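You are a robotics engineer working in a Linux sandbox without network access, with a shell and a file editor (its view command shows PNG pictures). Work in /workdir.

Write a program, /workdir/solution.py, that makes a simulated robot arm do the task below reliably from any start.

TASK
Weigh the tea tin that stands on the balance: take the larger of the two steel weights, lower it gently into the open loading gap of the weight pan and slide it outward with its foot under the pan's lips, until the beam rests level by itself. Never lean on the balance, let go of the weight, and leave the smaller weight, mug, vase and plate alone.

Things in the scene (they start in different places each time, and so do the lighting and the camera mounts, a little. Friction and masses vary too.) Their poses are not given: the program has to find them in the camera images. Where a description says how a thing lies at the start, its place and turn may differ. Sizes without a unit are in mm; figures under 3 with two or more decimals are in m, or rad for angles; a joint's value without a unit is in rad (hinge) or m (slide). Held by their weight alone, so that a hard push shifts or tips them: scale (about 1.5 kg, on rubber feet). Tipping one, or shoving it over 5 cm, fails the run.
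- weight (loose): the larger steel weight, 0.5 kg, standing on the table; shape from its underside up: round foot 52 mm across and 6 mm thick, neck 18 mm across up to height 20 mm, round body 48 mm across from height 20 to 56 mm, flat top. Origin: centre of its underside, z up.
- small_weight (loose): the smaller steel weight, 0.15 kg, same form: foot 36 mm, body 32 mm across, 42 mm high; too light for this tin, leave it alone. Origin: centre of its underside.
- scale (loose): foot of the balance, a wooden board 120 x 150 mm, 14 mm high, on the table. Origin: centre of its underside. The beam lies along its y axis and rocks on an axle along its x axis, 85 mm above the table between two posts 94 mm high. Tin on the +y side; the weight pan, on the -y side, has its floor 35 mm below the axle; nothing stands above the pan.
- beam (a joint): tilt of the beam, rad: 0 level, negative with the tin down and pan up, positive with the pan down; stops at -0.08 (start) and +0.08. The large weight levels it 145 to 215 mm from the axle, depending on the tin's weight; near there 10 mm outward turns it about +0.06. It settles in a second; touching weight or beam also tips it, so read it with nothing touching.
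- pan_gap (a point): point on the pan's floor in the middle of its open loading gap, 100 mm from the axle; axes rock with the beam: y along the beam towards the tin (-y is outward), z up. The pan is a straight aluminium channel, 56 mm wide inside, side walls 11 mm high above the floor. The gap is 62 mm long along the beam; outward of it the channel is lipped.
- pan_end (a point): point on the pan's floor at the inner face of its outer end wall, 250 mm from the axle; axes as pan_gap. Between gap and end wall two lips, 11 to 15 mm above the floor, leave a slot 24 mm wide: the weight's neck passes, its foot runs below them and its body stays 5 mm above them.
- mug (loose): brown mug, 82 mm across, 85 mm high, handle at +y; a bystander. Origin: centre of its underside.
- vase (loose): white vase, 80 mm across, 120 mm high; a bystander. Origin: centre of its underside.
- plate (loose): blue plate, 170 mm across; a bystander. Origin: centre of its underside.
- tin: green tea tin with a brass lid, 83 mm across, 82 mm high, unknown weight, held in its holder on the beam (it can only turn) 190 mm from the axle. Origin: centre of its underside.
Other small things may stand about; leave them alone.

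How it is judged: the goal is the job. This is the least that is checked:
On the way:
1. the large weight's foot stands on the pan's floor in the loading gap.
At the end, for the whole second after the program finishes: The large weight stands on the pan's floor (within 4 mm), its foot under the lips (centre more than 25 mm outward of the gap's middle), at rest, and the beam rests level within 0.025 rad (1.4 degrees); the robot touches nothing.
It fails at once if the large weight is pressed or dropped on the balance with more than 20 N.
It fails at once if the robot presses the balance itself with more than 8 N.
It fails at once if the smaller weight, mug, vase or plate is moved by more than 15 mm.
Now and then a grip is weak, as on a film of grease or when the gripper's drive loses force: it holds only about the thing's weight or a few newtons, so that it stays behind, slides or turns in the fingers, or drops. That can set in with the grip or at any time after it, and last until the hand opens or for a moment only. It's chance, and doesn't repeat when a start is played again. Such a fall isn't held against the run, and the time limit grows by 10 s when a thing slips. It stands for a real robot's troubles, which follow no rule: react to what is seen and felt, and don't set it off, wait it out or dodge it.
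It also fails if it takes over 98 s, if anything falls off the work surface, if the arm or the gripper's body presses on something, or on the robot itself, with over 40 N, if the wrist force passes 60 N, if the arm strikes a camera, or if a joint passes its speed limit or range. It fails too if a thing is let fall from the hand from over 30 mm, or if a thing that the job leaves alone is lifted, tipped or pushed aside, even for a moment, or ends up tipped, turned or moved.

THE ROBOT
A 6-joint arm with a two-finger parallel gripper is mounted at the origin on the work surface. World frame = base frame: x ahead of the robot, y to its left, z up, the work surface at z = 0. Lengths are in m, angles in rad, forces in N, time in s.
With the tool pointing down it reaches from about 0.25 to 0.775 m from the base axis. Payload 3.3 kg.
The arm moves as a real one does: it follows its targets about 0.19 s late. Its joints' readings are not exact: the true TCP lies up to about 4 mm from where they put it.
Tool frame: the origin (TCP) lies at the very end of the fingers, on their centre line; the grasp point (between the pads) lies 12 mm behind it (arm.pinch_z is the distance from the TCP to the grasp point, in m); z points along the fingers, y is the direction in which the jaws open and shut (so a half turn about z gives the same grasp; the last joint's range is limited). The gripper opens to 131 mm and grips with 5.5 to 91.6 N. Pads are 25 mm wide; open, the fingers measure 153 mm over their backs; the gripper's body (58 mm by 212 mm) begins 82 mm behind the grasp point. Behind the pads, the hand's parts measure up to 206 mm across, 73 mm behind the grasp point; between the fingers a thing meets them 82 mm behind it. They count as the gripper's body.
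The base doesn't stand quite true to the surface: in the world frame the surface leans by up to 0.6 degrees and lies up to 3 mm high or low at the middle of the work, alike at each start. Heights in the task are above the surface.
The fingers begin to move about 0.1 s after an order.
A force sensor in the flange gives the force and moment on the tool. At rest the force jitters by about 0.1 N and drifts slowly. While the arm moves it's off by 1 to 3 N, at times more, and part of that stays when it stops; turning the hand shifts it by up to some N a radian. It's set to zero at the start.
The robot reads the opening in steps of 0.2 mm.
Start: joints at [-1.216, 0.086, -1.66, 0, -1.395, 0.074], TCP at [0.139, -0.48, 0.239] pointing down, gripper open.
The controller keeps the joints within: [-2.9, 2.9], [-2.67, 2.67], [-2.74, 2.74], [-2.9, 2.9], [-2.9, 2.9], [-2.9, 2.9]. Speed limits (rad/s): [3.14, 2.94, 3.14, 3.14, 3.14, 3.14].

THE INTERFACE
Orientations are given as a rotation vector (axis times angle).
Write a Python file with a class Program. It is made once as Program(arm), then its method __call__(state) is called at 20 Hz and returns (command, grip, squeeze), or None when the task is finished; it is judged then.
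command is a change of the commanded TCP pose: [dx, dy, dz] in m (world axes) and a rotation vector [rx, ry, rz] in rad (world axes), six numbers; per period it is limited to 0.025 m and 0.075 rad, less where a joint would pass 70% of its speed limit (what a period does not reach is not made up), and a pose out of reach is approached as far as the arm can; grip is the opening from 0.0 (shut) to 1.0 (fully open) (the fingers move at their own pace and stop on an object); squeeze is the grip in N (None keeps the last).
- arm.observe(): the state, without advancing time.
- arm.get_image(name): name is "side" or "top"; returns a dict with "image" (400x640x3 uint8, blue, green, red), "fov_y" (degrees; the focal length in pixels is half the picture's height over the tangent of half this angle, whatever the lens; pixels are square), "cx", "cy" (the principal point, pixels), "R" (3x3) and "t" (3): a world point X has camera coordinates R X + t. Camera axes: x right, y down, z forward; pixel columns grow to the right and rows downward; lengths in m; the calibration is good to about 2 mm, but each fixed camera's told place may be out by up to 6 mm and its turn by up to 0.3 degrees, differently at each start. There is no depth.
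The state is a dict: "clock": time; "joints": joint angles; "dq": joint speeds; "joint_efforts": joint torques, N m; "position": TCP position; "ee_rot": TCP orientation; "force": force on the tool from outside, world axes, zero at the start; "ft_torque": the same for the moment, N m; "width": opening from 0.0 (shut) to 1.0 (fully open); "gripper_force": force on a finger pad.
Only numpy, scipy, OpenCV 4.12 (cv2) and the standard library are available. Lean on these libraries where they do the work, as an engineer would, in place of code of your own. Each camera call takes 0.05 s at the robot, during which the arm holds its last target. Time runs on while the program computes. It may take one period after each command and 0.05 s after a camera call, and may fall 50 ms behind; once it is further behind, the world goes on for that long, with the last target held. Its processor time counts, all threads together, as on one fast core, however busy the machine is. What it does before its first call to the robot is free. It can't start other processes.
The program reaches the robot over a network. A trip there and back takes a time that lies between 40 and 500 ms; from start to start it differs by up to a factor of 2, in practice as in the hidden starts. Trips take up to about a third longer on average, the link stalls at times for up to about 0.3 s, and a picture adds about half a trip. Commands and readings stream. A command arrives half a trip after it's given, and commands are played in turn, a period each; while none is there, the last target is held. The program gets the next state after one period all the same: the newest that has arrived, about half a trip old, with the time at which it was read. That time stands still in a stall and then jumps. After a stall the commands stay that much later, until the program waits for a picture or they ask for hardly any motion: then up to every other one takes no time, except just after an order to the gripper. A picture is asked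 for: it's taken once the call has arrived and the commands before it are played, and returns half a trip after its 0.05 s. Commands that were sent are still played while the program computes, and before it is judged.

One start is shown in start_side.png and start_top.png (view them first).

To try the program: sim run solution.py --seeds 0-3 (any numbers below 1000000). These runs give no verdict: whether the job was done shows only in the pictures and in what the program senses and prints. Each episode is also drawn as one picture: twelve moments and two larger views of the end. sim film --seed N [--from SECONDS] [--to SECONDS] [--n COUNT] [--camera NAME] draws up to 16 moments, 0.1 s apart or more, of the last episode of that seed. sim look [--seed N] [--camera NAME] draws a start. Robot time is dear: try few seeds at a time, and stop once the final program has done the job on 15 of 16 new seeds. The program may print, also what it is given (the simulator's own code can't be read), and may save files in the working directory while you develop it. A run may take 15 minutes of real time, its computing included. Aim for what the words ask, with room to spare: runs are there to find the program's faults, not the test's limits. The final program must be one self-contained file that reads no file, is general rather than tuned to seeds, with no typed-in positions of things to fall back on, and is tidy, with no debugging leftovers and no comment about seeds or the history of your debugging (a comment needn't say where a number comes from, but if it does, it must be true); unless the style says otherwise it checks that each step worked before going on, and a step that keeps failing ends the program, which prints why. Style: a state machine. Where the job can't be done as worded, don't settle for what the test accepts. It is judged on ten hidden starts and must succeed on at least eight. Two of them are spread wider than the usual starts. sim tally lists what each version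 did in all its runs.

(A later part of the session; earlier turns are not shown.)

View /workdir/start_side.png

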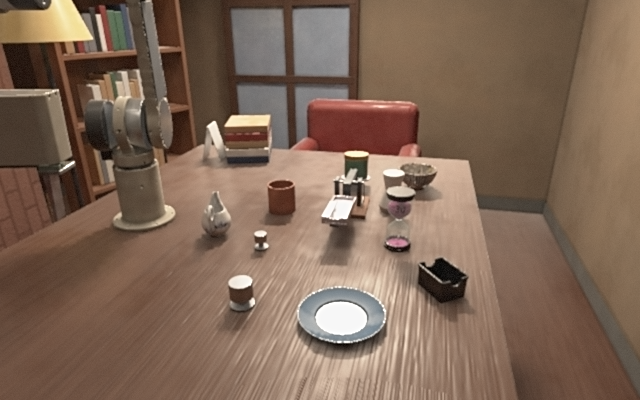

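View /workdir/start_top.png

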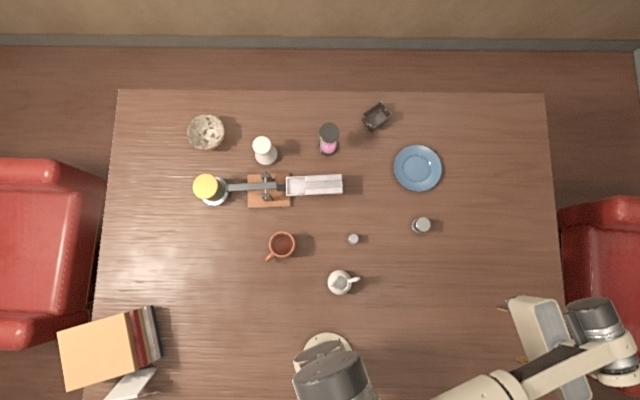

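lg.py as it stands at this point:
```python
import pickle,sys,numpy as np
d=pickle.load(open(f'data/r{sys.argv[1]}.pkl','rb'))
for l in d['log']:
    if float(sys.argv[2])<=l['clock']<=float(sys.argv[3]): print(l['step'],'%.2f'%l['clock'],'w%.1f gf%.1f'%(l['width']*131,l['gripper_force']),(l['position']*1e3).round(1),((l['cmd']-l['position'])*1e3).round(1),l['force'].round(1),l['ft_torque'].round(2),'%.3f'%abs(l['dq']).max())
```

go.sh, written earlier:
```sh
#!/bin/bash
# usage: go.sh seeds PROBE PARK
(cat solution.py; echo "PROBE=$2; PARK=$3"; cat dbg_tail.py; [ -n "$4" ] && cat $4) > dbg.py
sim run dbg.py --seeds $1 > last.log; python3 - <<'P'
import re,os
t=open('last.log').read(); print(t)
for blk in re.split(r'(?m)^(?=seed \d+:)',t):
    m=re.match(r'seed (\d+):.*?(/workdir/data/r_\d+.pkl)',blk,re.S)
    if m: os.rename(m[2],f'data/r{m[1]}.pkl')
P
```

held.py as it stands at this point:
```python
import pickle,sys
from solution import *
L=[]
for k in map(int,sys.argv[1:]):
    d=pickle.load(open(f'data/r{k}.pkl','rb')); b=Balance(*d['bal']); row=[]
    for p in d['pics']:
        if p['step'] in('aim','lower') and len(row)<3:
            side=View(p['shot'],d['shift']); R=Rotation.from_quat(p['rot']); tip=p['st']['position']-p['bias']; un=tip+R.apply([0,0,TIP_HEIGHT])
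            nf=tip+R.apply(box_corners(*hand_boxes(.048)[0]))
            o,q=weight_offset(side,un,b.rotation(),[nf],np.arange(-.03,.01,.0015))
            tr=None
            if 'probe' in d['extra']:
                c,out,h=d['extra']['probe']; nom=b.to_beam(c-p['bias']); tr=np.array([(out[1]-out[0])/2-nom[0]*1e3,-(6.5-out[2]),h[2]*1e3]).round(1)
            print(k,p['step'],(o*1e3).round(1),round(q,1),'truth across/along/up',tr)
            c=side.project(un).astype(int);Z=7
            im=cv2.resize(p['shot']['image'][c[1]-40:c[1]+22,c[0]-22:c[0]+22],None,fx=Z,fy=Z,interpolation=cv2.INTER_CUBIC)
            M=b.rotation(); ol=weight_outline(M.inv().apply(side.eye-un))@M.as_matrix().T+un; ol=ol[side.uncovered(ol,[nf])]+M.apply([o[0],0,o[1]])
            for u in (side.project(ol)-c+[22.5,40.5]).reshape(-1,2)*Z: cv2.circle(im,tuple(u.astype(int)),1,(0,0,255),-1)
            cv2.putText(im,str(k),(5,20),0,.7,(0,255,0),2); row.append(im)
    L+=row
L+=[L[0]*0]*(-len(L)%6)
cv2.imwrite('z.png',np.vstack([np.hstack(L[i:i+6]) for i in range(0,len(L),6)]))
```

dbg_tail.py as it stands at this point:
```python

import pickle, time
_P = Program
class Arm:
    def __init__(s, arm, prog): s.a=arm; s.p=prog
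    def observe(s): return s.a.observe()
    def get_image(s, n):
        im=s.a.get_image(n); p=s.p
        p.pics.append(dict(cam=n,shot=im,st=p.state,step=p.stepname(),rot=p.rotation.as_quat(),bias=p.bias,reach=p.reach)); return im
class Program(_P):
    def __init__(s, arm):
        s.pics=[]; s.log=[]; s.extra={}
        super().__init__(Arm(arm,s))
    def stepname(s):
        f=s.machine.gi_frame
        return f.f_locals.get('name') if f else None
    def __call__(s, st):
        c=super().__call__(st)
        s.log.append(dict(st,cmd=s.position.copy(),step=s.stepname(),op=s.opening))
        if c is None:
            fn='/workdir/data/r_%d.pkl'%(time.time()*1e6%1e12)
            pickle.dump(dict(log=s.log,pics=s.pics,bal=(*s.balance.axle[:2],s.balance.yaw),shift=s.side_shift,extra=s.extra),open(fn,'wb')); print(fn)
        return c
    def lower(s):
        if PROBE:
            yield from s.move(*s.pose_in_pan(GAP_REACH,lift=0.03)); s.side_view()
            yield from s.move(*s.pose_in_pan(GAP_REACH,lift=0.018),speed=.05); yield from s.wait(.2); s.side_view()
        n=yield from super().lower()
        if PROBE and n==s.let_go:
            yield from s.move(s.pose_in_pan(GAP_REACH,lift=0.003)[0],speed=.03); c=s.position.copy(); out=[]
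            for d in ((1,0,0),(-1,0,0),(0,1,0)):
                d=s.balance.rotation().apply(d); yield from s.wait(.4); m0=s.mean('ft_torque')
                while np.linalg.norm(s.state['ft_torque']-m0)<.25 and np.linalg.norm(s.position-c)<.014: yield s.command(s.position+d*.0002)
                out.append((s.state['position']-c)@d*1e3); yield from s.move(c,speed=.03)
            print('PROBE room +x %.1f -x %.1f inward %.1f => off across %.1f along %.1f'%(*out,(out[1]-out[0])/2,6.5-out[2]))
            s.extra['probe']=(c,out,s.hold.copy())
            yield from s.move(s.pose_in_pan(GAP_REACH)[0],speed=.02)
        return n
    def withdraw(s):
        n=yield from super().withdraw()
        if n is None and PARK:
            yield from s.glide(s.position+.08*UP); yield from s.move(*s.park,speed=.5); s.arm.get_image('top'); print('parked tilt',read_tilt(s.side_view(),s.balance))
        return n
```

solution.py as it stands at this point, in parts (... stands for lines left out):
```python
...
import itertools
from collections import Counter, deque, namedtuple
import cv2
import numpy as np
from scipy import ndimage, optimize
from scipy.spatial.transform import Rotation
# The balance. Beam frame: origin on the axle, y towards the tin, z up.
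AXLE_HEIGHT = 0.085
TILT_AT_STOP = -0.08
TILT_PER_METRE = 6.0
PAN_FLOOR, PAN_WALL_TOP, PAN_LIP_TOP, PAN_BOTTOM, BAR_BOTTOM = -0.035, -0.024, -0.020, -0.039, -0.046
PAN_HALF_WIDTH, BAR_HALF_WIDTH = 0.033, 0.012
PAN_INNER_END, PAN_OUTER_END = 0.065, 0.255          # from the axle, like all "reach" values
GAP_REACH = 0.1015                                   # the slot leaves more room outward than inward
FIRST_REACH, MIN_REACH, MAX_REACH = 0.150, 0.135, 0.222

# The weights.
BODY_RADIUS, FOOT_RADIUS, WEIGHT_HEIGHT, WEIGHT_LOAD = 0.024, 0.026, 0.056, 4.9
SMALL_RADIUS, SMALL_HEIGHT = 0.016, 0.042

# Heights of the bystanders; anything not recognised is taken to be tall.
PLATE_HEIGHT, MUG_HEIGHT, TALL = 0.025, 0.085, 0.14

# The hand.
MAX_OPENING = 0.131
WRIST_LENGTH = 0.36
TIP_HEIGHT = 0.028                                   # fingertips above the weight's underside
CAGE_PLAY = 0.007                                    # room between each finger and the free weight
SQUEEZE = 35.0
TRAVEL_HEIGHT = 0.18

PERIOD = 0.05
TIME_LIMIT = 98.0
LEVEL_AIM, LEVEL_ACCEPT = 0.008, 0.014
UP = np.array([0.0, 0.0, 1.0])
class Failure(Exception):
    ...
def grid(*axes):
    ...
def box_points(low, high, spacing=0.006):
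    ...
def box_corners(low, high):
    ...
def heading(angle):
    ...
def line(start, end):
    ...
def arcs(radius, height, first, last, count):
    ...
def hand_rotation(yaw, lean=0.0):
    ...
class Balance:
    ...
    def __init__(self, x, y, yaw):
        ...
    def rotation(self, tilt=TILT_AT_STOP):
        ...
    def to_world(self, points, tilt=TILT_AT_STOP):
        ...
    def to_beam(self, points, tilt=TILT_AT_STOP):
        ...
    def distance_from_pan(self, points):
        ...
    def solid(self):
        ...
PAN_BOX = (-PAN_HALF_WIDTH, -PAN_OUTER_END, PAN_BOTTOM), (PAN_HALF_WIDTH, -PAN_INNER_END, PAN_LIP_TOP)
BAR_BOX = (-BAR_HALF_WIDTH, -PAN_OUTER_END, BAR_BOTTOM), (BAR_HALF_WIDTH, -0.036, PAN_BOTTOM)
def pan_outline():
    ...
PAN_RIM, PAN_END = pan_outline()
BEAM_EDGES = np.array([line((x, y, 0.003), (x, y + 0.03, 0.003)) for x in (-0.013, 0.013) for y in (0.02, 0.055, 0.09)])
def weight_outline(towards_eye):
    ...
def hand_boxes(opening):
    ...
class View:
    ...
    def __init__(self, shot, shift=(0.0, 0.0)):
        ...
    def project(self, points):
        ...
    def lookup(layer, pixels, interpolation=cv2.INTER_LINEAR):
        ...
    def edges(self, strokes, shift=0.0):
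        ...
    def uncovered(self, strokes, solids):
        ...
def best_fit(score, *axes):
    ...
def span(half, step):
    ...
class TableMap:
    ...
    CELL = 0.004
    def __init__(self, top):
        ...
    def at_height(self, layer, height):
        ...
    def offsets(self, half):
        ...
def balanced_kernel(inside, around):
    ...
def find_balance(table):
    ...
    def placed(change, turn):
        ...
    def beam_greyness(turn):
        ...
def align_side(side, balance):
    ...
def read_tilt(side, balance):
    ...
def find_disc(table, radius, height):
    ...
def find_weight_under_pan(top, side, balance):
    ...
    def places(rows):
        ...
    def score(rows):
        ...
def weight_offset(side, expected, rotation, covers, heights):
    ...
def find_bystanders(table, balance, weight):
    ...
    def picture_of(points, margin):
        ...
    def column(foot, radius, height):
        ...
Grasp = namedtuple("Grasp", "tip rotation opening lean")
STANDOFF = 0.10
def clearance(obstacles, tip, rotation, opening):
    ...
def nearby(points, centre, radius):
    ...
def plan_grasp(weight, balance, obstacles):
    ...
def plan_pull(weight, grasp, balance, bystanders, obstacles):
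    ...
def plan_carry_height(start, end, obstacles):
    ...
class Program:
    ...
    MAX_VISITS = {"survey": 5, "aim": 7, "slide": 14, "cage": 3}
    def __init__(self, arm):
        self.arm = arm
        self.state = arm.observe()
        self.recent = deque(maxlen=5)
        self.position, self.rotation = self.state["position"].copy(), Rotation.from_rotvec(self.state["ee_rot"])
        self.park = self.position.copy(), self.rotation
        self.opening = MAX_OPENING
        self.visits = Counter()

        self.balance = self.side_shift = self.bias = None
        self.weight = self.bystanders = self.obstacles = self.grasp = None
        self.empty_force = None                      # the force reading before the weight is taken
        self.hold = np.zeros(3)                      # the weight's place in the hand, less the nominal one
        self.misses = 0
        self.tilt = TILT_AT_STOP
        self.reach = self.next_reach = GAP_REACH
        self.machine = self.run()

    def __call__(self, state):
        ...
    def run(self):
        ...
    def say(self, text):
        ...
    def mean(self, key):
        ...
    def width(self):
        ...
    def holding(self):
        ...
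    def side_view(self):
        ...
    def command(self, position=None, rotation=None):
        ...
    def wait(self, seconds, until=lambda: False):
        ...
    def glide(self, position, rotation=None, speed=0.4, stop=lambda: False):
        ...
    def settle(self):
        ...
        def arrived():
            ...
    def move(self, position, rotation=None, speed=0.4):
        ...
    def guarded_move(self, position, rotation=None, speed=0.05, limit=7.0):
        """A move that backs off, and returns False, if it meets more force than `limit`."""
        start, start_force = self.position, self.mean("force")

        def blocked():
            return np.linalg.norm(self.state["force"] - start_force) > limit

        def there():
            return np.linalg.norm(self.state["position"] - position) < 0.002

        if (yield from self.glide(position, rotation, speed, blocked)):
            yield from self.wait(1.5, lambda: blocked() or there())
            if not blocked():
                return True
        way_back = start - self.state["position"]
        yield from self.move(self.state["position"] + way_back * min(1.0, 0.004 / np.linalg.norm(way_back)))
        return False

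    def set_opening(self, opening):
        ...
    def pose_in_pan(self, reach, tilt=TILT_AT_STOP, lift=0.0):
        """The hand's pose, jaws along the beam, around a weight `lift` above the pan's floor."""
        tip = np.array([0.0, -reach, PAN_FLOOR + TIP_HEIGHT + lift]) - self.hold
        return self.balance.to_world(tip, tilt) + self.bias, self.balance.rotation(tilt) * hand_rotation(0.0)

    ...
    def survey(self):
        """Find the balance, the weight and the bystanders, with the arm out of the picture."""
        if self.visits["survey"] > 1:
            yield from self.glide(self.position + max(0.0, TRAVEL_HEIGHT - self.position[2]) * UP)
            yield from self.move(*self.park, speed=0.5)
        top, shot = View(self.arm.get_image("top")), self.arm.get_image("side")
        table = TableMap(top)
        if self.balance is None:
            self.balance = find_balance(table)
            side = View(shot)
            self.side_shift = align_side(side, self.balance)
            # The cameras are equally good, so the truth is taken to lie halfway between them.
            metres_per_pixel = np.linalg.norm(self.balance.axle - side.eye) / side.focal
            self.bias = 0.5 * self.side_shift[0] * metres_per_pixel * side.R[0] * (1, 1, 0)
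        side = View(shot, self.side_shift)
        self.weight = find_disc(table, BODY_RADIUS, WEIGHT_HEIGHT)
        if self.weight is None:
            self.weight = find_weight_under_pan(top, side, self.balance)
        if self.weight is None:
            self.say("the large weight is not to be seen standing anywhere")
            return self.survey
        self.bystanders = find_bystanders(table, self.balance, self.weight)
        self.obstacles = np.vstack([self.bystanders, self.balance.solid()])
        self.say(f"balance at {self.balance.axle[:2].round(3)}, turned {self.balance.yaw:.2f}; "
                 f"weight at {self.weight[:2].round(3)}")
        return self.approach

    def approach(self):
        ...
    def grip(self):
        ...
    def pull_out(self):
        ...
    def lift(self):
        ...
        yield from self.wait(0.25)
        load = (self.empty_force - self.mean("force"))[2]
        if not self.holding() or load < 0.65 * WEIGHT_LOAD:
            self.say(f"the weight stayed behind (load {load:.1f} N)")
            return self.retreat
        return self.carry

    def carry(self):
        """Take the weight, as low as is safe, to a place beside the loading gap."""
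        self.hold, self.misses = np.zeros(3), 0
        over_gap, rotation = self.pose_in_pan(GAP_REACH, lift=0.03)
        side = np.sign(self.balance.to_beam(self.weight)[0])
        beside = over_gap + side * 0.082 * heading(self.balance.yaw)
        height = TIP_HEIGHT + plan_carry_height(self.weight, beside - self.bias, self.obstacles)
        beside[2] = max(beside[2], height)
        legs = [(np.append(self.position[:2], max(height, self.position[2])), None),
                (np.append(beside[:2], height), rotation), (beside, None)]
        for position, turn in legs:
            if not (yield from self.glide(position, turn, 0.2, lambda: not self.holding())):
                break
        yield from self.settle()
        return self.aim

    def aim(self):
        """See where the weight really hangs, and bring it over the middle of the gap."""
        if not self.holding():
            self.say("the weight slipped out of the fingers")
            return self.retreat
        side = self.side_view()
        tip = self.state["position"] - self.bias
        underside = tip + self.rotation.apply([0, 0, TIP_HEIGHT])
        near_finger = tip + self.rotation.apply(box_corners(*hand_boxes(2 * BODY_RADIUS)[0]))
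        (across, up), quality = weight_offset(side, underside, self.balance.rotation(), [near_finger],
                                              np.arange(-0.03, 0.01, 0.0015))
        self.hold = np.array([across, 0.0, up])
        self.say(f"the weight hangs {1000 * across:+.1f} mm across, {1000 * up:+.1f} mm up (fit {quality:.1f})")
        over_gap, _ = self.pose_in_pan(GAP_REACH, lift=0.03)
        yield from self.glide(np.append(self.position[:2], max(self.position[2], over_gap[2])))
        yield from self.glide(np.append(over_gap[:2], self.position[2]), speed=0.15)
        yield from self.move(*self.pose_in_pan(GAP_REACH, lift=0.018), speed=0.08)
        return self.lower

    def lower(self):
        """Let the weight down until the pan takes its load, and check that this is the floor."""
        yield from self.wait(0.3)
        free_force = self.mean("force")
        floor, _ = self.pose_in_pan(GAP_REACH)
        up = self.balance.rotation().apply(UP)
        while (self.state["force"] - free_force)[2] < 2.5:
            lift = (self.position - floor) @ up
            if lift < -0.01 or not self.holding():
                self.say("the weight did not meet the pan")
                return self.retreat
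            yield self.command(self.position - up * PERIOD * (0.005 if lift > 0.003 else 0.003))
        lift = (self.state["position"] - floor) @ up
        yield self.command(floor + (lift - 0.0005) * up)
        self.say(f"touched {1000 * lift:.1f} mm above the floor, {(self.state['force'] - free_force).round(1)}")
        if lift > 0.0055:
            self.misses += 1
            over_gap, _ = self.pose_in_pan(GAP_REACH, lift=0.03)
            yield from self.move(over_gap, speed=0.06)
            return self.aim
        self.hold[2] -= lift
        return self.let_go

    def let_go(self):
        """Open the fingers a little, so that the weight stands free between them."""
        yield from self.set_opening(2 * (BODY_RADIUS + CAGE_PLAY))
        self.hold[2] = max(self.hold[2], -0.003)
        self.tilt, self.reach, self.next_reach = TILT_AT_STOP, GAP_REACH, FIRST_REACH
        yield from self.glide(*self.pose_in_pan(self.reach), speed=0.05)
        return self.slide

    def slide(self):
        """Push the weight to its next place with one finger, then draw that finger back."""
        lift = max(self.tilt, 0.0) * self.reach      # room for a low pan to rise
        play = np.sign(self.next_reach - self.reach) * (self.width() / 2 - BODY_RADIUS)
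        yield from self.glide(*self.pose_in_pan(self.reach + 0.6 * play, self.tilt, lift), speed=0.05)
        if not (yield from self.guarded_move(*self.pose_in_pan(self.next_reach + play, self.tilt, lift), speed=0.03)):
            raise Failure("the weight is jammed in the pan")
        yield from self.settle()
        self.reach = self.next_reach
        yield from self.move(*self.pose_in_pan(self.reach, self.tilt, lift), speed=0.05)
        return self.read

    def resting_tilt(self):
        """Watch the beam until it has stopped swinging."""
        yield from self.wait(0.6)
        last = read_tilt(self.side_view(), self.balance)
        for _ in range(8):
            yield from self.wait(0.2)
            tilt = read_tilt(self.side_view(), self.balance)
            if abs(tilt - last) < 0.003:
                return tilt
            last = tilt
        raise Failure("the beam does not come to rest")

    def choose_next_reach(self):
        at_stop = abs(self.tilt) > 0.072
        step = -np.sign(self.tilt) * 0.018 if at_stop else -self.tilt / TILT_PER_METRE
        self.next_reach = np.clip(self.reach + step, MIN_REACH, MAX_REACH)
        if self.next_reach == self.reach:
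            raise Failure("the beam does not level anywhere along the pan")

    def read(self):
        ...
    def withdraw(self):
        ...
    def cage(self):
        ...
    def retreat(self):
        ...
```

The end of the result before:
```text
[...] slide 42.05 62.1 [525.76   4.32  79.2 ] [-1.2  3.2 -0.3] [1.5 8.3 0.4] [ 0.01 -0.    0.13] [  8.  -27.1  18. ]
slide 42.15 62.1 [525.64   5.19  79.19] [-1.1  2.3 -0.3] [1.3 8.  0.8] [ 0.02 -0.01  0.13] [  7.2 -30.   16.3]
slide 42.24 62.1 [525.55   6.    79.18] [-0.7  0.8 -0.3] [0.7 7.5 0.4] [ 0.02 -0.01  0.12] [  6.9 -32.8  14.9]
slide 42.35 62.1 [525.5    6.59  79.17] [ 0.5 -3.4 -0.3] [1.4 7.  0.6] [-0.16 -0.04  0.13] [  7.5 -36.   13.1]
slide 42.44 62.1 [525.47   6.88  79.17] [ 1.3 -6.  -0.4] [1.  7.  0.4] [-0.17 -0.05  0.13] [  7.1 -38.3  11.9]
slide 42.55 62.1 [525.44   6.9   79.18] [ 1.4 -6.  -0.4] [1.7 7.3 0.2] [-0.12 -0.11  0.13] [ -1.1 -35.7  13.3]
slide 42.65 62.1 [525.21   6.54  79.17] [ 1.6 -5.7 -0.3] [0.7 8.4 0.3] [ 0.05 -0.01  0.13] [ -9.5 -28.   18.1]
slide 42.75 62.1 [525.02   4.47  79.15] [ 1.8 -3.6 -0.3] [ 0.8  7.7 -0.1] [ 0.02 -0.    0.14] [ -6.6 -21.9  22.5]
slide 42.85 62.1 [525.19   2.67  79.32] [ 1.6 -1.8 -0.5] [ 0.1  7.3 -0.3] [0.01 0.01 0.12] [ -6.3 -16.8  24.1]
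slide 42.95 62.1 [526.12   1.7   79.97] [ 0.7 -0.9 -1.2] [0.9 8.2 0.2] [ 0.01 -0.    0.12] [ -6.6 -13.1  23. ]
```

```bash
cd /workdir; cat > tin.py <<'E'
import pickle,sys
from solution import *
def tin_tilt(s0,s1,b):
    out=[]
    # tin lid rim + outline template, matched by NCC
    G=grid(np.arange(-.03,.0301,.002),[0.15],np.arange(.02,.075,.001))[:,0]
    def patch(v,th):
        p=v.lookup(cv2.GaussianBlur(v.image,(0,0),.7),v.project(b.to_world(G,th)),cv2.INTER_CUBIC); g=(p[...,1]-p[...,2])/(p[...,1]+p[...,2]+10); g=g-g.mean(); return g/np.linalg.norm(g)
    p0=patch(s0,-.08); T=np.arange(-.09,.09,.0005); c=[(patch(s1,t)*p0).sum() for t in T]; return T[np.argmax(c)],max(c)
if __name__=='__main__':
  L=[]
  for k in map(int,sys.argv[1:]):
    d=pickle.load(open(f'data/r{k}.pkl','rb')); b=Balance(*d['bal']); S=[View(p['shot'],d['shift']) for p in d['pics'] if p['cam']=='side']
    r0=read_tilt(S[0],b); print(k,'start %.4f end %.4f corrected %.4f'%(r0,read_tilt(S[-1],b),read_tilt(S[-1],b)-r0-.08),'tin %.4f ncc %.2f'%tin_tilt(S[0],S[-1],b))
    T=View([p for p in d['pics'] if p['cam']=='top'][-1]['shot']); row=[]
    for v in (T,S[-1]):
        c=v.project(b.to_world([0,-.16,0],0)).astype(int); row.append(cv2.resize(v.image[c[1]-40:c[1]+30,c[0]-40:c[0]+40].astype(np.uint8),None,fx=5,fy=5,interpolation=cv2.INTER_CUBIC))
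    L.append(np.vstack(row))
  cv2.imwrite('z.png',np.hstack(L[:5]))
E
python3 tin.py 1 2 3
```

View /workdir/z.png

```text
1 start -0.0767 end -0.0053 corrected -0.0087 tin -0.0200 ncc 0.97
2 start -0.0779 end -0.0037 corrected -0.0057 tin -0.0110 ncc 0.95
3 start -0.0785 end -0.0060 corrected -0.0075 tin -0.0180 ncc 0.82
```

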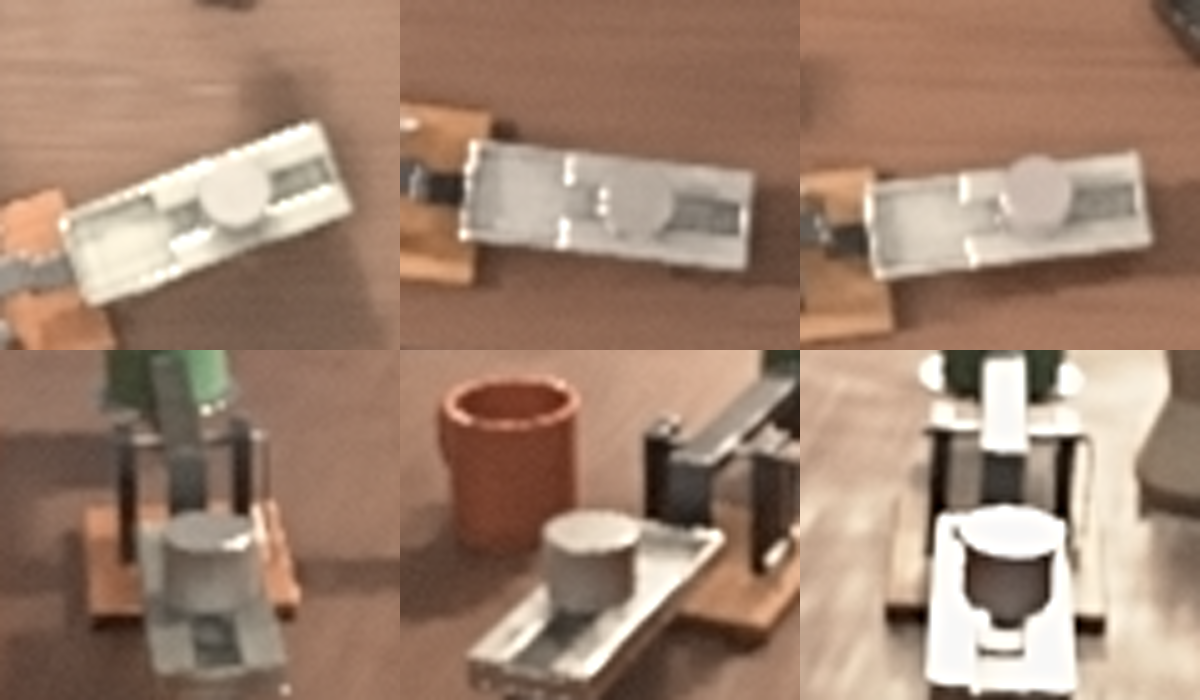

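```bash
cd /workdir; python3 - <<'E'
s=open('solution.py').read()
def between(a,b,new):
    global s
    i=s.index(a); j=s.index(b,i); s=s[:i]+new+s[j:]
def rep(a,b):
    global s
    assert s.count(a)==1,(a,s.count(a)); s=s.replace(a,b)
rep("GAP_REACH = 0.1015","GAP_REACH = 0.1025")
rep("0.150, 0.135, 0.222","0.147, 0.135, 0.222")
rep("WRIST_LENGTH = 0.36\n","WRIST_LENGTH = 0.36\nFLANGE_LENGTH = 0.247                                # from the force sensor to the fingertips\n")
rep("        self.misses = 0\n","        self.nudge, self.missed = np.zeros(3), []    # correction of the aim, and those that failed\n")
rep("self.balance = self.side_shift = self.bias = None","self.balance = self.side_shift = self.bias = self.tilt_error = None")
rep("""            # The cameras are equally""","""            self.tilt_error = read_tilt(View(shot, self.side_shift), self.balance) - TILT_AT_STOP
            # The cameras are equally""")
rep("""        way_back = start - self.state["position"]
        yield from self.move(self.state["position"] + way_back * min(1.0, 0.004 / np.linalg.norm(way_back)))
""","""        way_back = start - position
        yield from self.glide(self.state["position"] + 0.007 * way_back / np.linalg.norm(way_back))
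""")
between("    def carry(self):","    def let_go(self):",'''    def carry(self):
        """Take the weight, as low as is safe, to a place beside the loading gap."""
        self.hold, self.nudge, self.missed = np.zeros(3), np.zeros(3), []
        over_gap, rotation = self.pose_in_pan(GAP_REACH, lift=0.03)
        side = np.sign(self.balance.to_beam(self.weight)[0])
        self.beside = over_gap + side * 0.082 * heading(self.balance.yaw)
        height = TIP_HEIGHT + plan_carry_height(self.weight, self.beside - self.bias, self.obstacles)
        self.beside[2] = max(self.beside[2], height)
        legs = [(np.append(self.position[:2], max(height, self.position[2])), None),
                (np.append(self.beside[:2], height), rotation), (self.beside, None)]
        for position, turn in legs:
            if not (yield from self.glide(position, turn, 0.2, lambda: not self.holding())):
                break
        return self.aim

    def aim(self):
        """See where the weight really hangs, and bring it over the middle of the gap."""
        yield from self.settle()
        if not self.holding():
            self.say("the weight slipped out of the fingers")
            return self.retreat
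        side = self.side_view()
        tip = self.state["position"] - self.bias
        underside = tip + self.rotation.apply([0, 0, TIP_HEIGHT])
        near_finger = tip + self.rotation.apply(box_corners(*hand_boxes(2 * BODY_RADIUS)[0]))
        (across, up), quality = weight_offset(side, underside, self.balance.rotation(), [near_finger],
                                              np.arange(-0.03, 0.01, 0.0015))
        self.say(f"the weight hangs {1000 * across:+.1f} mm across, {1000 * up:+.1f} mm up (fit {quality:.1f})")
        up = up if abs(up) > 0.005 else up / 2       # unless it slipped, the arm's own word is as good
        if self.missed and up < self.hold[2] - 0.004:
            self.nudge, self.missed = np.zeros(3), []
        self.hold = np.array([across if not self.missed else self.hold[0], 0.0, up])
        over_gap, _ = self.pose_in_pan(GAP_REACH, lift=0.028)
        if over_gap[2] > self.position[2] + 0.004:
            yield from self.glide(np.append(self.position[:2], over_gap[2]))
        yield from self.glide(np.append(over_gap[:2], self.position[2]), speed=0.2)
        yield from self.move(*self.pose_in_pan(GAP_REACH, lift=0.018), speed=0.08)
        return self.lower

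    def lower(self):
        """Let the weight down until the pan takes its load, and check that this is the floor."""
        yield from self.wait(0.25)
        self.free_wrench = self.mean("force"), self.mean("ft_torque")
        floor, _ = self.pose_in_pan(GAP_REACH)
        up = self.balance.rotation().apply(UP)
        while (self.state["force"] - self.free_wrench[0])[2] < 2.2:
            lift = (self.position - floor) @ up
            if lift < -0.01:
                self.say("the weight did not meet the pan")
                return self.retreat
            yield self.command(self.position - up * PERIOD * (0.004 if lift > 0.005 else 0.002))
        lift = (self.state["position"] - floor) @ up
        yield self.command(floor + lift * up)
        self.say(f"touched down {1000 * lift:+.1f} mm from where the floor should be")
        if lift > 0.006:
            return self.back_out
        self.hold[2] -= lift
        return self.let_go

    def back_out(self):
        """The foot met the gap's rim, or slipped: feel on which side, lift it off and aim again."""
        yield from self.wait(0.3)
        to_beam = self.balance.rotation().inv()
        force = to_beam.apply(self.mean("force") - self.free_wrench[0])
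        moment = to_beam.apply(self.mean("ft_torque") - self.free_wrench[1])
        lever = FLANGE_LENGTH + TIP_HEIGHT
        across, along = -moment[1] - lever * force[0], moment[0] - lever * force[1]
        step = (np.array([0.0025 * np.sign(across), 0, 0]) if abs(across) > 0.7 * abs(along)
                else np.array([0, 0.004 * np.sign(along), 0]))
        self.missed.append(self.nudge)
        while any(np.allclose(self.nudge, missed) for missed in self.missed):
            self.nudge = self.nudge + step
        self.say(f"miss {force.round(1)} contact {across/force[2]*1000:.0f} {along/force[2]*1000:.0f} nudge {self.nudge*1000}")
        yield from self.move(self.position + 0.024 * UP, speed=0.06)
        yield from self.wait(0.25)
        if not self.holding() or (self.mean("force") - self.free_wrench[0])[2] > 0.5 * WEIGHT_LOAD:
            self.say("the weight stayed behind on the pan")
            return self.retreat
        yield from self.glide(np.append(self.beside[:2], max(self.beside[2], self.position[2])), speed=0.2)
        return self.aim

''')
rep("- self.hold\n","- self.hold - self.nudge\n")
rep("""        self.empty_force = None                      # the force reading before the weight is taken
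""","""        self.empty_force = self.free_wrench = None   # readings before taking and before lowering the weight
        self.beside = None                           # where the hand waits beside the gap
""")
between("    def resting_tilt(self):","    def choose_next_reach",'''    def resting_tilt(self):
        """Watch the beam until it has stopped swinging."""
        yield from self.wait(0.5)
        last = self.tilt if self.tilt < TILT_AT_STOP + 0.004 else np.inf
        for _ in range(8):
            tilt = read_tilt(self.side_view(), self.balance) - self.tilt_error
            if abs(tilt - last) < 0.003:
                return tilt
            last = tilt
            yield from self.wait(0.2)
        raise Failure("the beam does not come to rest")

''')
rep("at_stop = abs(self.tilt) > 0.072","at_stop = abs(self.tilt) > 0.075")
rep("* 0.018 if at_stop","* 0.015 if at_stop")
open('solution.py','w').write(s)
t=open('dbg_tail.py').read()
t=t.replace("""        if PROBE:
            yield from s.move(*s.pose_in_pan(GAP_REACH,lift=0.03)); s.side_view()
            yield from s.move(*s.pose_in_pan(GAP_REACH,lift=0.018),speed=.05); yield from s.wait(.2); s.side_view()
""","")
t=t.replace("yield from s.move(s.pose_in_pan(GAP_REACH,lift=0.003)[0],speed=.03);","yield from s.glide(s.pose_in_pan(GAP_REACH,lift=0.007)[0],speed=.03); yield from s.wait(.3); yield from s.move(s.pose_in_pan(GAP_REACH,lift=0.004)[0],speed=.03);")
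t=t.replace("6.5-out[2]","7.5-out[2]")
t=t.replace("            yield from s.move(s.pose_in_pan(GAP_REACH)[0],speed=.02)\n","            if PROBE=='end': return None\n            yield from s.move(s.pose_in_pan(GAP_REACH)[0],speed=.02)\n")
t=t.replace("        if n is None and PARK:","""        if n is None and PARK=='stop':
            s.next_reach=min(.222,s.reach+.025); yield from s.cage(); yield from s.slide(); print('other stop',(yield from s.resting_tilt()))
            yield from s.move(*s.pose_in_pan(s.reach,0,.09),speed=.12)
        if n is None and PARK:""")
open('dbg_tail.py','w').write(t)
E
sed -i 's/6.5-out/7.5-out/' held.py; ./go.sh 4-7 True "'stop'"; python3 tin.py 4 5 6 7
```

```text
seed 4: ran (60.23 s, 0.22 s of it while the program computed)
  peaks (forces smoothed over 0.04 s; joint_speed as a share of its limit): {'wrist_N': 6.65, 'joint_speed': 0.41}
  printed:
      0.0 s  balance at [0.592 0.099], turned -0.12; weight at [0.466 0.049]
      8.0 s  gripped; the weight stood +0.6 mm off centre
     10.9 s  the weight hangs -1.3 mm across, -0.2 mm up (fit 5.8)
     18.3 s  touched down +2.1 mm from where the floor should be
    PROBE room +x 1.2 -x 2.3 inward 7.9 => off across 0.5 along -0.4
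     33.8 s  weight at 147.0 mm: tilt -0.079
     37.0 s  weight at 162.0 mm: tilt -0.079
     40.8 s  weight at 177.0 mm: tilt -0.016
     43.6 s  weight at 179.7 mm: tilt +0.006
     46.2 s  done: the beam rests at +0.007 with the weight 180 mm from the axle
    other stop 0.08627500000000014
    parked tilt 0.08990000000000016
    /workdir/data/r_219442365151.pkl
seed 5: ran (59.75 s, 0.17 s of it while the program computed)
  peaks (forces smoothed over 0.04 s; joint_speed as a share of its limit): {'wrist_N': 6.5, 'joint_speed': 0.33}
  printed:
      0.0 s  balance at [0.582 0.085], turned -0.01; weight at [ 0.434 -0.368]
      7.5 s  gripped; the weight stood -1.0 mm off centre
     12.8 s  the weight hangs +0.3 mm across, -2.6 mm up (fit 5.8)
     21.3 s  touched down -0.2 mm from where the floor should be
    PROBE room +x 1.3 -x 2.3 inward 5.6 => off across 0.5 along 1.9
     36.4 s  weight at 147.0 mm: tilt -0.072
     39.9 s  weight at 158.9 mm: tilt -0.038
     43.2 s  weight at 165.3 mm: tilt -0.000
     45.7 s  done: the beam rests at +0.001 with the weight 165 mm from the axle
    other stop 0.08522500000000015
    parked tilt 0.08755000000000016
    /workdir/data/r_219443760766.pkl
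seed 6: ran (56.92 s, 0.22 s of it while the program computed)
  peaks (forces smoothed over 0.04 s; joint_speed as a share of its limit): {'wrist_N': 6.87, 'joint_speed': 0.34}
  printed:
      0.0 s  balance at [0.569 0.126], turned 0.04; weight at [ 0.38  -0.252]
      7.9 s  gripped; the weight stood -4.5 mm off centre
     12.8 s  the weight hangs +2.0 mm across, -1.0 mm up (fit 6.1)
     20.9 s  touched down +1.3 mm from where the floor should be
    PROBE room +x 3.0 -x 1.5 inward 4.1 => off across -0.7 along 3.4
     36.3 s  weight at 147.0 mm: tilt -0.073
     39.9 s  weight at 159.1 mm: tilt -0.005
     42.6 s  done: the beam rests at -0.005 with the weight 159 mm from the axle
    other stop 0.08007500000000015
    parked tilt 0.08045000000000016
    /workdir/data/r_219441364614.pkl
seed 7: ran (90.45 s, 0.31 s of it while the program computed)
  peaks (forces smoothed over 0.04 s; joint_speed as a share of its limit): {'wrist_N': 7.72, 'joint_speed': 0.41}
  printed:
      0.0 s  balance at [0.466 0.241], turned -0.03; weight at [ 0.482 -0.135]
      7.8 s  gripped; the weight stood -2.8 mm off centre
     10.0 s  the weight slipped out of the fingers
     14.2 s  balance at [0.466 0.241], turned -0.03; weight at [ 0.481 -0.138]
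     21.9 s  gripped; the weight stood -0.8 mm off centre
     24.2 s  the weight slipped out of the fingers
     28.3 s  balance at [0.466 0.241], turned -0.03; weight at [ 0.481 -0.138]
     35.8 s  gripped; the weight stood +0.7 mm off centre
     40.1 s  the weight hangs -1.0 mm across, +1.1 mm up (fit 7.1)
     48.6 s  touched down +0.5 mm from where the floor should be
    PROBE room +x 1.8 -x 1.7 inward 5.4 => off across -0.0 along 2.1
     63.7 s  weight at 147.0 mm: tilt -0.080
     66.7 s  weight at 162.0 mm: tilt -0.079
     70.5 s  weight at 177.0 mm: tilt -0.021
     73.5 s  weight at 180.5 mm: tilt +0.006
     76.1 s  done: the beam rests at +0.007 with the weight 180 mm from the axle
    other stop 0.08665000000000016
    parked tilt 0.08845000000000017
    /workdir/data/r_219507922973.pkl
seed 4 drawn, picture: /workdir/pics/film_33_4.png
seed 5 drawn, picture: /workdir/pics/film_33_5.png
seed 6 drawn, picture: /workdir/pics/film_33_6.png
seed 7 drawn, picture: /workdir/pics/film_33_7.png
4 run

4 start -0.0763 end 0.0899 corrected 0.0862 tin 0.0805 ncc 0.97
5 start -0.0786 end 0.0876 corrected 0.0861 tin 0.0820 ncc 0.97
6 start -0.0796 end 0.0805 corrected 0.0801 tin 0.0610 ncc 0.80
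7 start -0.0782 end 0.0885 corrected 0.0867 tin 0.0895 ncc 0.34
```

```bash
cd /workdir; python3 lg.py 7 7.6 10.6; python3 lg.py 7 23 24.4; sim film --seed 7 --from 8.4 --to 11.4 --n 12 --camera side
```

```text
grip 7.62 w50.1 gf0.4 [ 481.  -135.3   28.4] [-0.   0.2 -0.4] [-2.6  2.5  0.8] [0.22 0.04 0.04] 0.003
grip 7.67 w49.0 gf0.6 [ 481.  -135.3   28.4] [-0.1  0.2 -0.4] [-2.2  2.5  1. ] [0.28 0.03 0.04] 0.000
grip 7.72 w47.8 gf0.6 [ 481.  -135.3   28.4] [-0.1  0.2 -0.4] [-2.7  2.6  0.8] [0.27 0.03 0.05] 0.001
lift 7.78 w47.1 gf35.0 [ 481.  -135.3   28.4] [-0.1  0.2  0.4] [-2.6  1.9  1. ] [0.1  0.04 0.05] 0.001
lift 7.83 w47.1 gf35.0 [ 481.  -135.3   28.4] [-0.1  0.2  2.7] [-2.7  2.2  0.9] [0.13 0.03 0.03] 0.000
lift 7.88 w47.1 gf35.0 [ 481.  -135.3   28.4] [-0.   0.2  5.6] [-2.5  2.   1. ] [0.12 0.06 0.04] 0.000
lift 7.92 w47.1 gf35.0 [ 481.  -135.3   28.4] [-0.1  0.2  8.5] [-2.7  2.   0.9] [0.14 0.04 0.04] 0.001
lift 7.98 w47.3 gf29.2 [ 481.  -135.3   28.4] [-0.1  0.2 10.7] [-2.6  2.1  0.8] [0.18 0.05 0.04] 0.000
lift 8.03 w47.3 gf28.6 [ 481.  -135.3   28.4] [-0.   0.2 11.6] [-2.6  2.1  1.2] [0.18 0.06 0.04] 0.000
lift 8.07 w47.3 gf28.5 [ 481.  -135.3   28.4] [-0.1  0.2 11.6] [-2.7  2.3  1.1] [0.18 0.05 0.04] 0.001
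lift 8.12 w47.3 gf28.5 [ 481.  -135.3   28.4] [-0.   0.2 11.6] [-2.7  2.3  1.1] [0.17 0.06 0.05] 0.001
lift 8.17 w47.3 gf28.4 [ 481.  -135.3   28.4] [-0.1  0.2 11.6] [-2.2  2.  -0.7] [ 0.11 -0.04  0.04] 0.007
lift 8.23 w47.3 gf28.4 [ 479.8 -135.1   29.2] [ 1.1 -0.  10.8] [-1.2  0.7 -3.7] [-0.04 -0.04  0.02] 0.117
lift 8.28 w47.3 gf28.4 [ 478.7 -134.9   30.5] [ 2.2 -0.2  9.5] [-2.4  0.9 -3.8] [-0.04 -0.    0.04] 0.120
lift 8.32 w47.3 gf28.4 [ 477.9 -134.7   32.4] [ 3.  -0.4  7.6] [-3.2  0.5 -3.3] [-0.1   0.07  0.04] 0.085
lift 8.38 w47.3 gf28.4 [ 478.1 -134.7   34.5] [ 2.9 -0.4  5.5] [-3.   1.4 -4. ] [0.06 0.13 0.03] 0.065
lift 8.43 w47.1 gf28.4 [ 478.7 -134.9   36.4] [ 2.3 -0.3  3.6] [-3.8  2.1 -2.9] [0.07 0.16 0.02] 0.046
lift 8.47 w47.1 gf28.4 [ 479.3 -135.    37.6] [ 1.7 -0.1  2.4] [-3.1  1.9 -2.9] [0.07 0.15 0.04] 0.030
lift 8.53 w47.1 gf28.4 [ 480.  -135.1   38.8] [0.9 0.  1.2] [-3.4  1.1 -2.3] [0.06 0.15 0.03] 0.016
lift 8.57 w47.1 gf28.4 [ 480.2 -135.2   39.2] [0.8 0.1 0.8] [-3.4  1.2 -2.4] [0.06 0.15 0.03] 0.013
lift 8.62 w47.1 gf28.4 [ 480.4 -135.2   39.5] [0.6 0.1 0.5] [-3.5  1.2 -2.5] [0.07 0.16 0.04] 0.010
lift 8.68 w47.1 gf28.4 [ 480.5 -135.2   39.7] [0.5 0.1 0.3] [-3.7  1.2 -3.1] [0.08 0.18 0.03] 0.007
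lift 8.73 w47.1 gf28.4 [ 480.5 -135.2   39.8] [0.4 0.1 0.2] [-3.6  1.  -2.9] [0.07 0.18 0.03] 0.005
lift 8.76 w47.1 gf28.4 [ 480.6 -135.2   39.8] [0.4 0.1 0.2] [-3.5  0.9 -2.8] [0.06 0.17 0.03] 0.003
carry 8.82 w47.1 gf28.4 [ 480.7 -135.3   40. ] [0.3 0.2 1.3] [-3.3  1.3 -3.5] [0.06 0.17 0.03] 0.003
carry 8.87 w47.1 gf28.4 [ 480.7 -135.3   40.1] [0.2 0.2 5. ] [-3.3  1.3 -3.5] [0.04 0.19 0.04] 0.003
carry 8.93 w47.1 gf28.4 [ 480.8 -135.3   40.2] [ 0.1  0.2 10.6] [-3.6  1.3 -3.5] [0.06 0.18 0.04] 0.002
carry 8.98 w47.1 gf28.4 [ 480.9 -135.3   40.3] [ 0.1  0.2 17.9] [-3.2  1.7 -3.4] [0.07 0.18 0.04] 0.001
carry 9.03 w47.1 gf28.4 [ 480.9 -135.3   40.3] [ 0.   0.2 26.3] [-3.5  1.8 -3.4] [0.06 0.19 0.04] 0.001
carry 9.07 w47.1 gf28.4 [ 480.9 -135.3   40.4] [ 0.   0.2 35.6] [-3.2  2.  -3.5] [0.07 0.12 0.04] 0.005
carry 9.13 w47.1 gf28.4 [ 480.9 -135.3   40.8] [ 0.1  0.2 45. ] [-2.5  1.2 -4. ] [0.02 0.05 0.04] 0.039
carry 9.16 w47.1 gf28.4 [ 480.8 -135.3   41.2] [ 0.1  0.2 54.2] [-2.2  1.2 -4.2] [-0.06  0.05  0.05] 0.063
carry 9.22 w47.1 gf28.4 [ 480.5 -135.2   44. ] [ 0.5  0.1 60.8] [-2.6  1.  -4.9] [-0.08  0.07  0.03] 0.151
carry 9.28 w46.9 gf28.4 [ 480.2 -135.2   47.8] [ 0.7  0.1 65.5] [-3.2  0.6 -5.8] [-0.08  0.08  0.03] 0.214
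carry 9.33 w46.0 gf28.3 [ 480.2 -135.2   54.4] [ 0.7  0.1 66.2] [-2.7  1.1 -4.5] [0.09 0.1  0.04] 0.280
aim 9.38 w26.2 gf0.0 [ 480.8 -135.3   62. ] [ 0.2  0.2 58.6] [-2.9  1.8 -0.4] [-0.    0.05  0.03] 0.320
aim 9.42 w13.1 gf0.0 [ 481.2 -135.4   67.6] [-0.2  0.3 53. ] [-3.8  1.4 -1.8] [0.02 0.1  0.03] 0.341
aim 9.48 w3.3 gf0.0 [ 481.8 -135.5   79.5] [-0.8  0.4 41.1] [-3.2  0.1 -0.4] [0.04 0.08 0.05] 0.377
aim 9.53 w1.3 gf0.0 [ 482.  -135.5   87.2] [-1.   0.4 33.5] [-3.6  1.1  0.2] [0.01 0.08 0.02] 0.381
aim 9.58 w0.6 gf0.0 [ 482.2 -135.6   97.8] [-1.2  0.5 22.8] [-2.3  2.8 -0.4] [0.04 0.07 0.05] 0.370
aim 9.63 w0.4 gf0.0 [ 482.5 -135.6  106.3] [-1.5  0.5 14.4] [-3.3  1.7  1.4] [0.02 0.09 0.03] 0.304
aim 9.68 w0.4 gf0.0 [ 483.  -135.7  113. ] [-2.   0.6  7.6] [-3.4  1.7  1.2] [0.02 0.08 0.03] 0.203
aim 9.72 w0.4 gf0.0 [ 483.2 -135.8  116.2] [-2.2  0.7  4.5] [-3.   1.   0.7] [0.02 0.1  0.02] 0.152
aim 9.76 w0.4 gf0.0 [ 483.1 -135.8  118.6] [-2.1  0.7  2. ] [-2.7  1.4  0.6] [0.04 0.06 0.03] 0.107
aim 9.82 w0.4 gf0.0 [ 482.2 -135.6  120. ] [-1.3  0.5  0.6] [-2.9  1.   0.4] [0.02 0.07 0.03] 0.061
aim 9.88 w0.4 gf0.0 [ 481.5 -135.4  120.1] [-0.5  0.3  0.5] [-2.6  1.2  0.1] [0.04 0.07 0.03] 0.039
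aim 9.93 w0.4 gf0.0 [ 480.9 -135.3  120.1] [0.1 0.2 0.5] [-2.4  0.8 -0.1] [0.03 0.07 0.02] 0.021
retreat 9.98 w0.4 gf0.0 [ 480.6 -135.3  120.1] [0.3 0.1 0.5] [-2.5  1.5 -0.2] [0.04 0.08 0.04] 0.012
retreat 10.01 w0.4 gf0.0 [ 480.6 -135.2  120.2] [0.4 0.1 0.5] [-2.5  1.9  0.2] [0.05 0.07 0.04] 0.010
retreat 10.08 w0.4 gf0.0 [ 480.7 -135.3  120.4] [0.3 0.2 0.2] [-2.3  1.6 -0. ] [0.04 0.07 0.04] 0.007
retreat 10.12 w0.4 gf0.0 [ 480.8 -135.3  120.5] [0.2 0.2 0.1] [-2.7  2.   0.2] [0.04 0.07 0.04] 0.006
retreat 10.16 w0.4 gf0.0 [ 480.8 -135.3  120.5] [0.1 0.2 0.1] [-2.8  1.7 -0.2] [0.03 0.05 0.04] 0.003
retreat 10.22 w0.4 gf0.0 [ 480.9 -135.3  120.6] [0.1 0.2 0. ] [-3.   1.8 -0.5] [0.03 0.08 0.05] 0.002
retreat 10.26 w0.7 gf0.0 [ 480.9 -135.3  120.6] [0.1 0.2 0. ] [-2.9  1.7 -0.6] [0.03 0.07 0.05] 0.001
retreat 10.33 w11.5 gf0.0 [ 480.9 -135.3  120.6] [0.1 0.2 0. ] [-2.8  1.8 -0.4] [0.03 0.09 0.02] 0.001
retreat 10.38 w20.3 gf0.0 [ 480.9 -135.3  120.7] [ 0.1  0.2 -0. ] [-3.   1.7 -0.4] [0.03 0.07 0.03] 0.001
retreat 10.43 w33.4 gf0.0 [ 480.9 -135.3  120.7] [ 0.1  0.2 -0. ] [-2.7  1.7 -0.3] [0.03 0.07 0.06] 0.004
retreat 10.47 w43.0 gf0.0 [ 480.9 -135.3  120.8] [ 0.1  0.2 -0.1] [-2.9  1.9 -0.6] [0.05 0.08 0.04] 0.005
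retreat 10.53 w56.5 gf0.0 [ 480.9 -135.3  120.9] [ 0.   0.2 -0.3] [-2.9  1.9 -0.1] [0.05 0.08 0.06] 0.005
retreat 10.57 w66.1 gf0.0 [ 481.  -135.3  121. ] [ 0.   0.2 -0.4] [-3.   1.8 -0.4] [0.05 0.09 0.05] 0.003
carry 23.02 w47.1 gf35.0 [ 480.1 -135.7   40.2] [0.1 0.2 4.9] [-2.9  1.7 -5. ] [0.03 0.08 0.04] 0.002
carry 23.05 w47.1 gf35.0 [ 480.2 -135.7   40.2] [ 0.1  0.2 10.6] [-3.1  1.6 -4.8] [0.03 0.1  0.04] 0.002
carry 23.12 w47.1 gf35.0 [ 480.2 -135.7   40.3] [ 0.   0.2 17.8] [-3.   1.6 -4.7] [0.03 0.09 0.05] 0.002
carry 23.18 w47.1 gf35.0 [ 480.2 -135.7   40.3] [ 0.   0.2 26.3] [-2.8  1.7 -4.8] [0.03 0.08 0.04] 0.001
carry 23.22 w47.1 gf35.0 [ 480.3 -135.7   40.4] [ 0.   0.2 35.6] [-2.8  1.7 -4.9] [0.04 0.06 0.04] 0.006
carry 23.27 w47.1 gf35.0 [ 480.2 -135.7   40.8] [ 0.1  0.2 44.9] [-2.4  1.3 -5.3] [0.02 0.02 0.04] 0.043
carry 23.32 w47.1 gf35.0 [ 479.9 -135.6   41.7] [ 0.3  0.1 53.8] [-3.   1.1 -6.7] [0.01 0.06 0.03] 0.087
carry 23.37 w46.9 gf35.0 [ 479.6 -135.6   43.9] [ 0.7  0.1 60.9] [-3.8  1.7 -5.4] [0.02 0.11 0.04] 0.149
carry 23.41 w46.9 gf35.0 [ 479.4 -135.5   47. ] [ 0.9  0.  66.3] [-3.1  1.3 -6.6] [0.01 0.1  0.05] 0.203
carry 23.48 w46.0 gf34.9 [ 479.4 -135.5   54.4] [ 0.8  0.  66.3] [-2.9  1.7 -6.1] [0.03 0.1  0.04] 0.277
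aim 23.52 w29.9 gf0.0 [ 479.9 -135.6   60.7] [ 0.3  0.2 60. ] [-4.2  1.4 -3.9] [0.05 0.27 0.05] 0.308
aim 23.56 w13.1 gf0.0 [ 480.7 -135.8   67.8] [-0.4  0.3 52.9] [-4.   1.1 -0.2] [0.   0.11 0.05] 0.340
aim 23.62 w3.1 gf0.0 [ 481.3 -135.9   79.8] [-1.   0.4 40.9] [-2.7  1.1  0.6] [0.02 0.07 0.03] 0.375
aim 23.65 w1.8 gf0.0 [ 481.4 -135.9   84.4] [-1.1  0.4 36.3] [-3.3 -0.4  0.6] [0.02 0.06 0.02] 0.383
aim 23.73 w0.6 gf0.0 [ 481.7 -136.    98. ] [-1.4  0.5 22.6] [-3.5  1.6  0.3] [0.04 0.08 0.03] 0.369
aim 23.76 w0.4 gf0.0 [ 481.9 -136.   103.8] [-1.6  0.6 16.8] [-2.2  1.5 -0.1] [0.02 0.09 0.03] 0.332
aim 23.81 w0.4 gf0.0 [ 482.3 -136.1  111.3] [-2.1  0.6  9.4] [-2.8  2.4 -0.1] [0.01 0.09 0.04] 0.237
aim 23.87 w0.4 gf0.0 [ 482.7 -136.2  117. ] [-2.4  0.7  3.6] [-2.6  1.2  0.7] [0.01 0.07 0.04] 0.143
aim 23.93 w0.4 gf0.0 [ 482.3 -136.1  119.6] [-2.   0.6  1. ] [-3.2  1.4 -0.2] [0.02 0.08 0.05] 0.088
aim 23.95 w0.4 gf0.0 [ 481.9 -136.   120. ] [-1.6  0.5  0.6] [-3.5  1.2 -0.7] [0.01 0.11 0.04] 0.070
aim 24.02 w0.4 gf0.0 [ 480.8 -135.8  120.2] [-0.6  0.3  0.4] [-4.   1.1 -0.9] [0.01 0.13 0.04] 0.038
aim 24.07 w0.4 gf0.0 [ 480.3 -135.7  120.2] [-0.   0.2  0.4] [-3.1  0.8 -0.9] [0.01 0.09 0.05] 0.019
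aim 24.11 w0.4 gf0.0 [ 480.1 -135.7  120.2] [0.2 0.2 0.4] [-3.4  1.3 -0.5] [0.02 0.09 0.04] 0.015
retreat 24.17 w0.4 gf0.0 [ 479.9 -135.6  120.3] [0.3 0.1 0.4] [-3.2  1.1 -0.2] [0.03 0.08 0.05] 0.009
retreat 24.22 w0.4 gf0.0 [ 480.  -135.6  120.4] [0.3 0.2 0.2] [-3.2  1.5 -0.2] [0.02 0.09 0.04] 0.007
retreat 24.27 w0.4 gf0.0 [ 480.1 -135.7  120.6] [0.2 0.2 0.1] [-3.1  1.7 -0.2] [0.03 0.08 0.04] 0.005
retreat 24.32 w0.4 gf0.0 [ 480.2 -135.7  120.6] [0.1 0.2 0. ] [-3.2  1.6 -0.3] [0.02 0.07 0.04] 0.003
retreat 24.38 w0.4 gf0.0 [ 480.2 -135.7  120.7] [ 0.1  0.2 -0. ] [-3.4  1.6 -0.3] [0.03 0.09 0.05] 0.002
picture: /workdir/pics/part_0_7.png
```

View /workdir/pics/part_0_7.png

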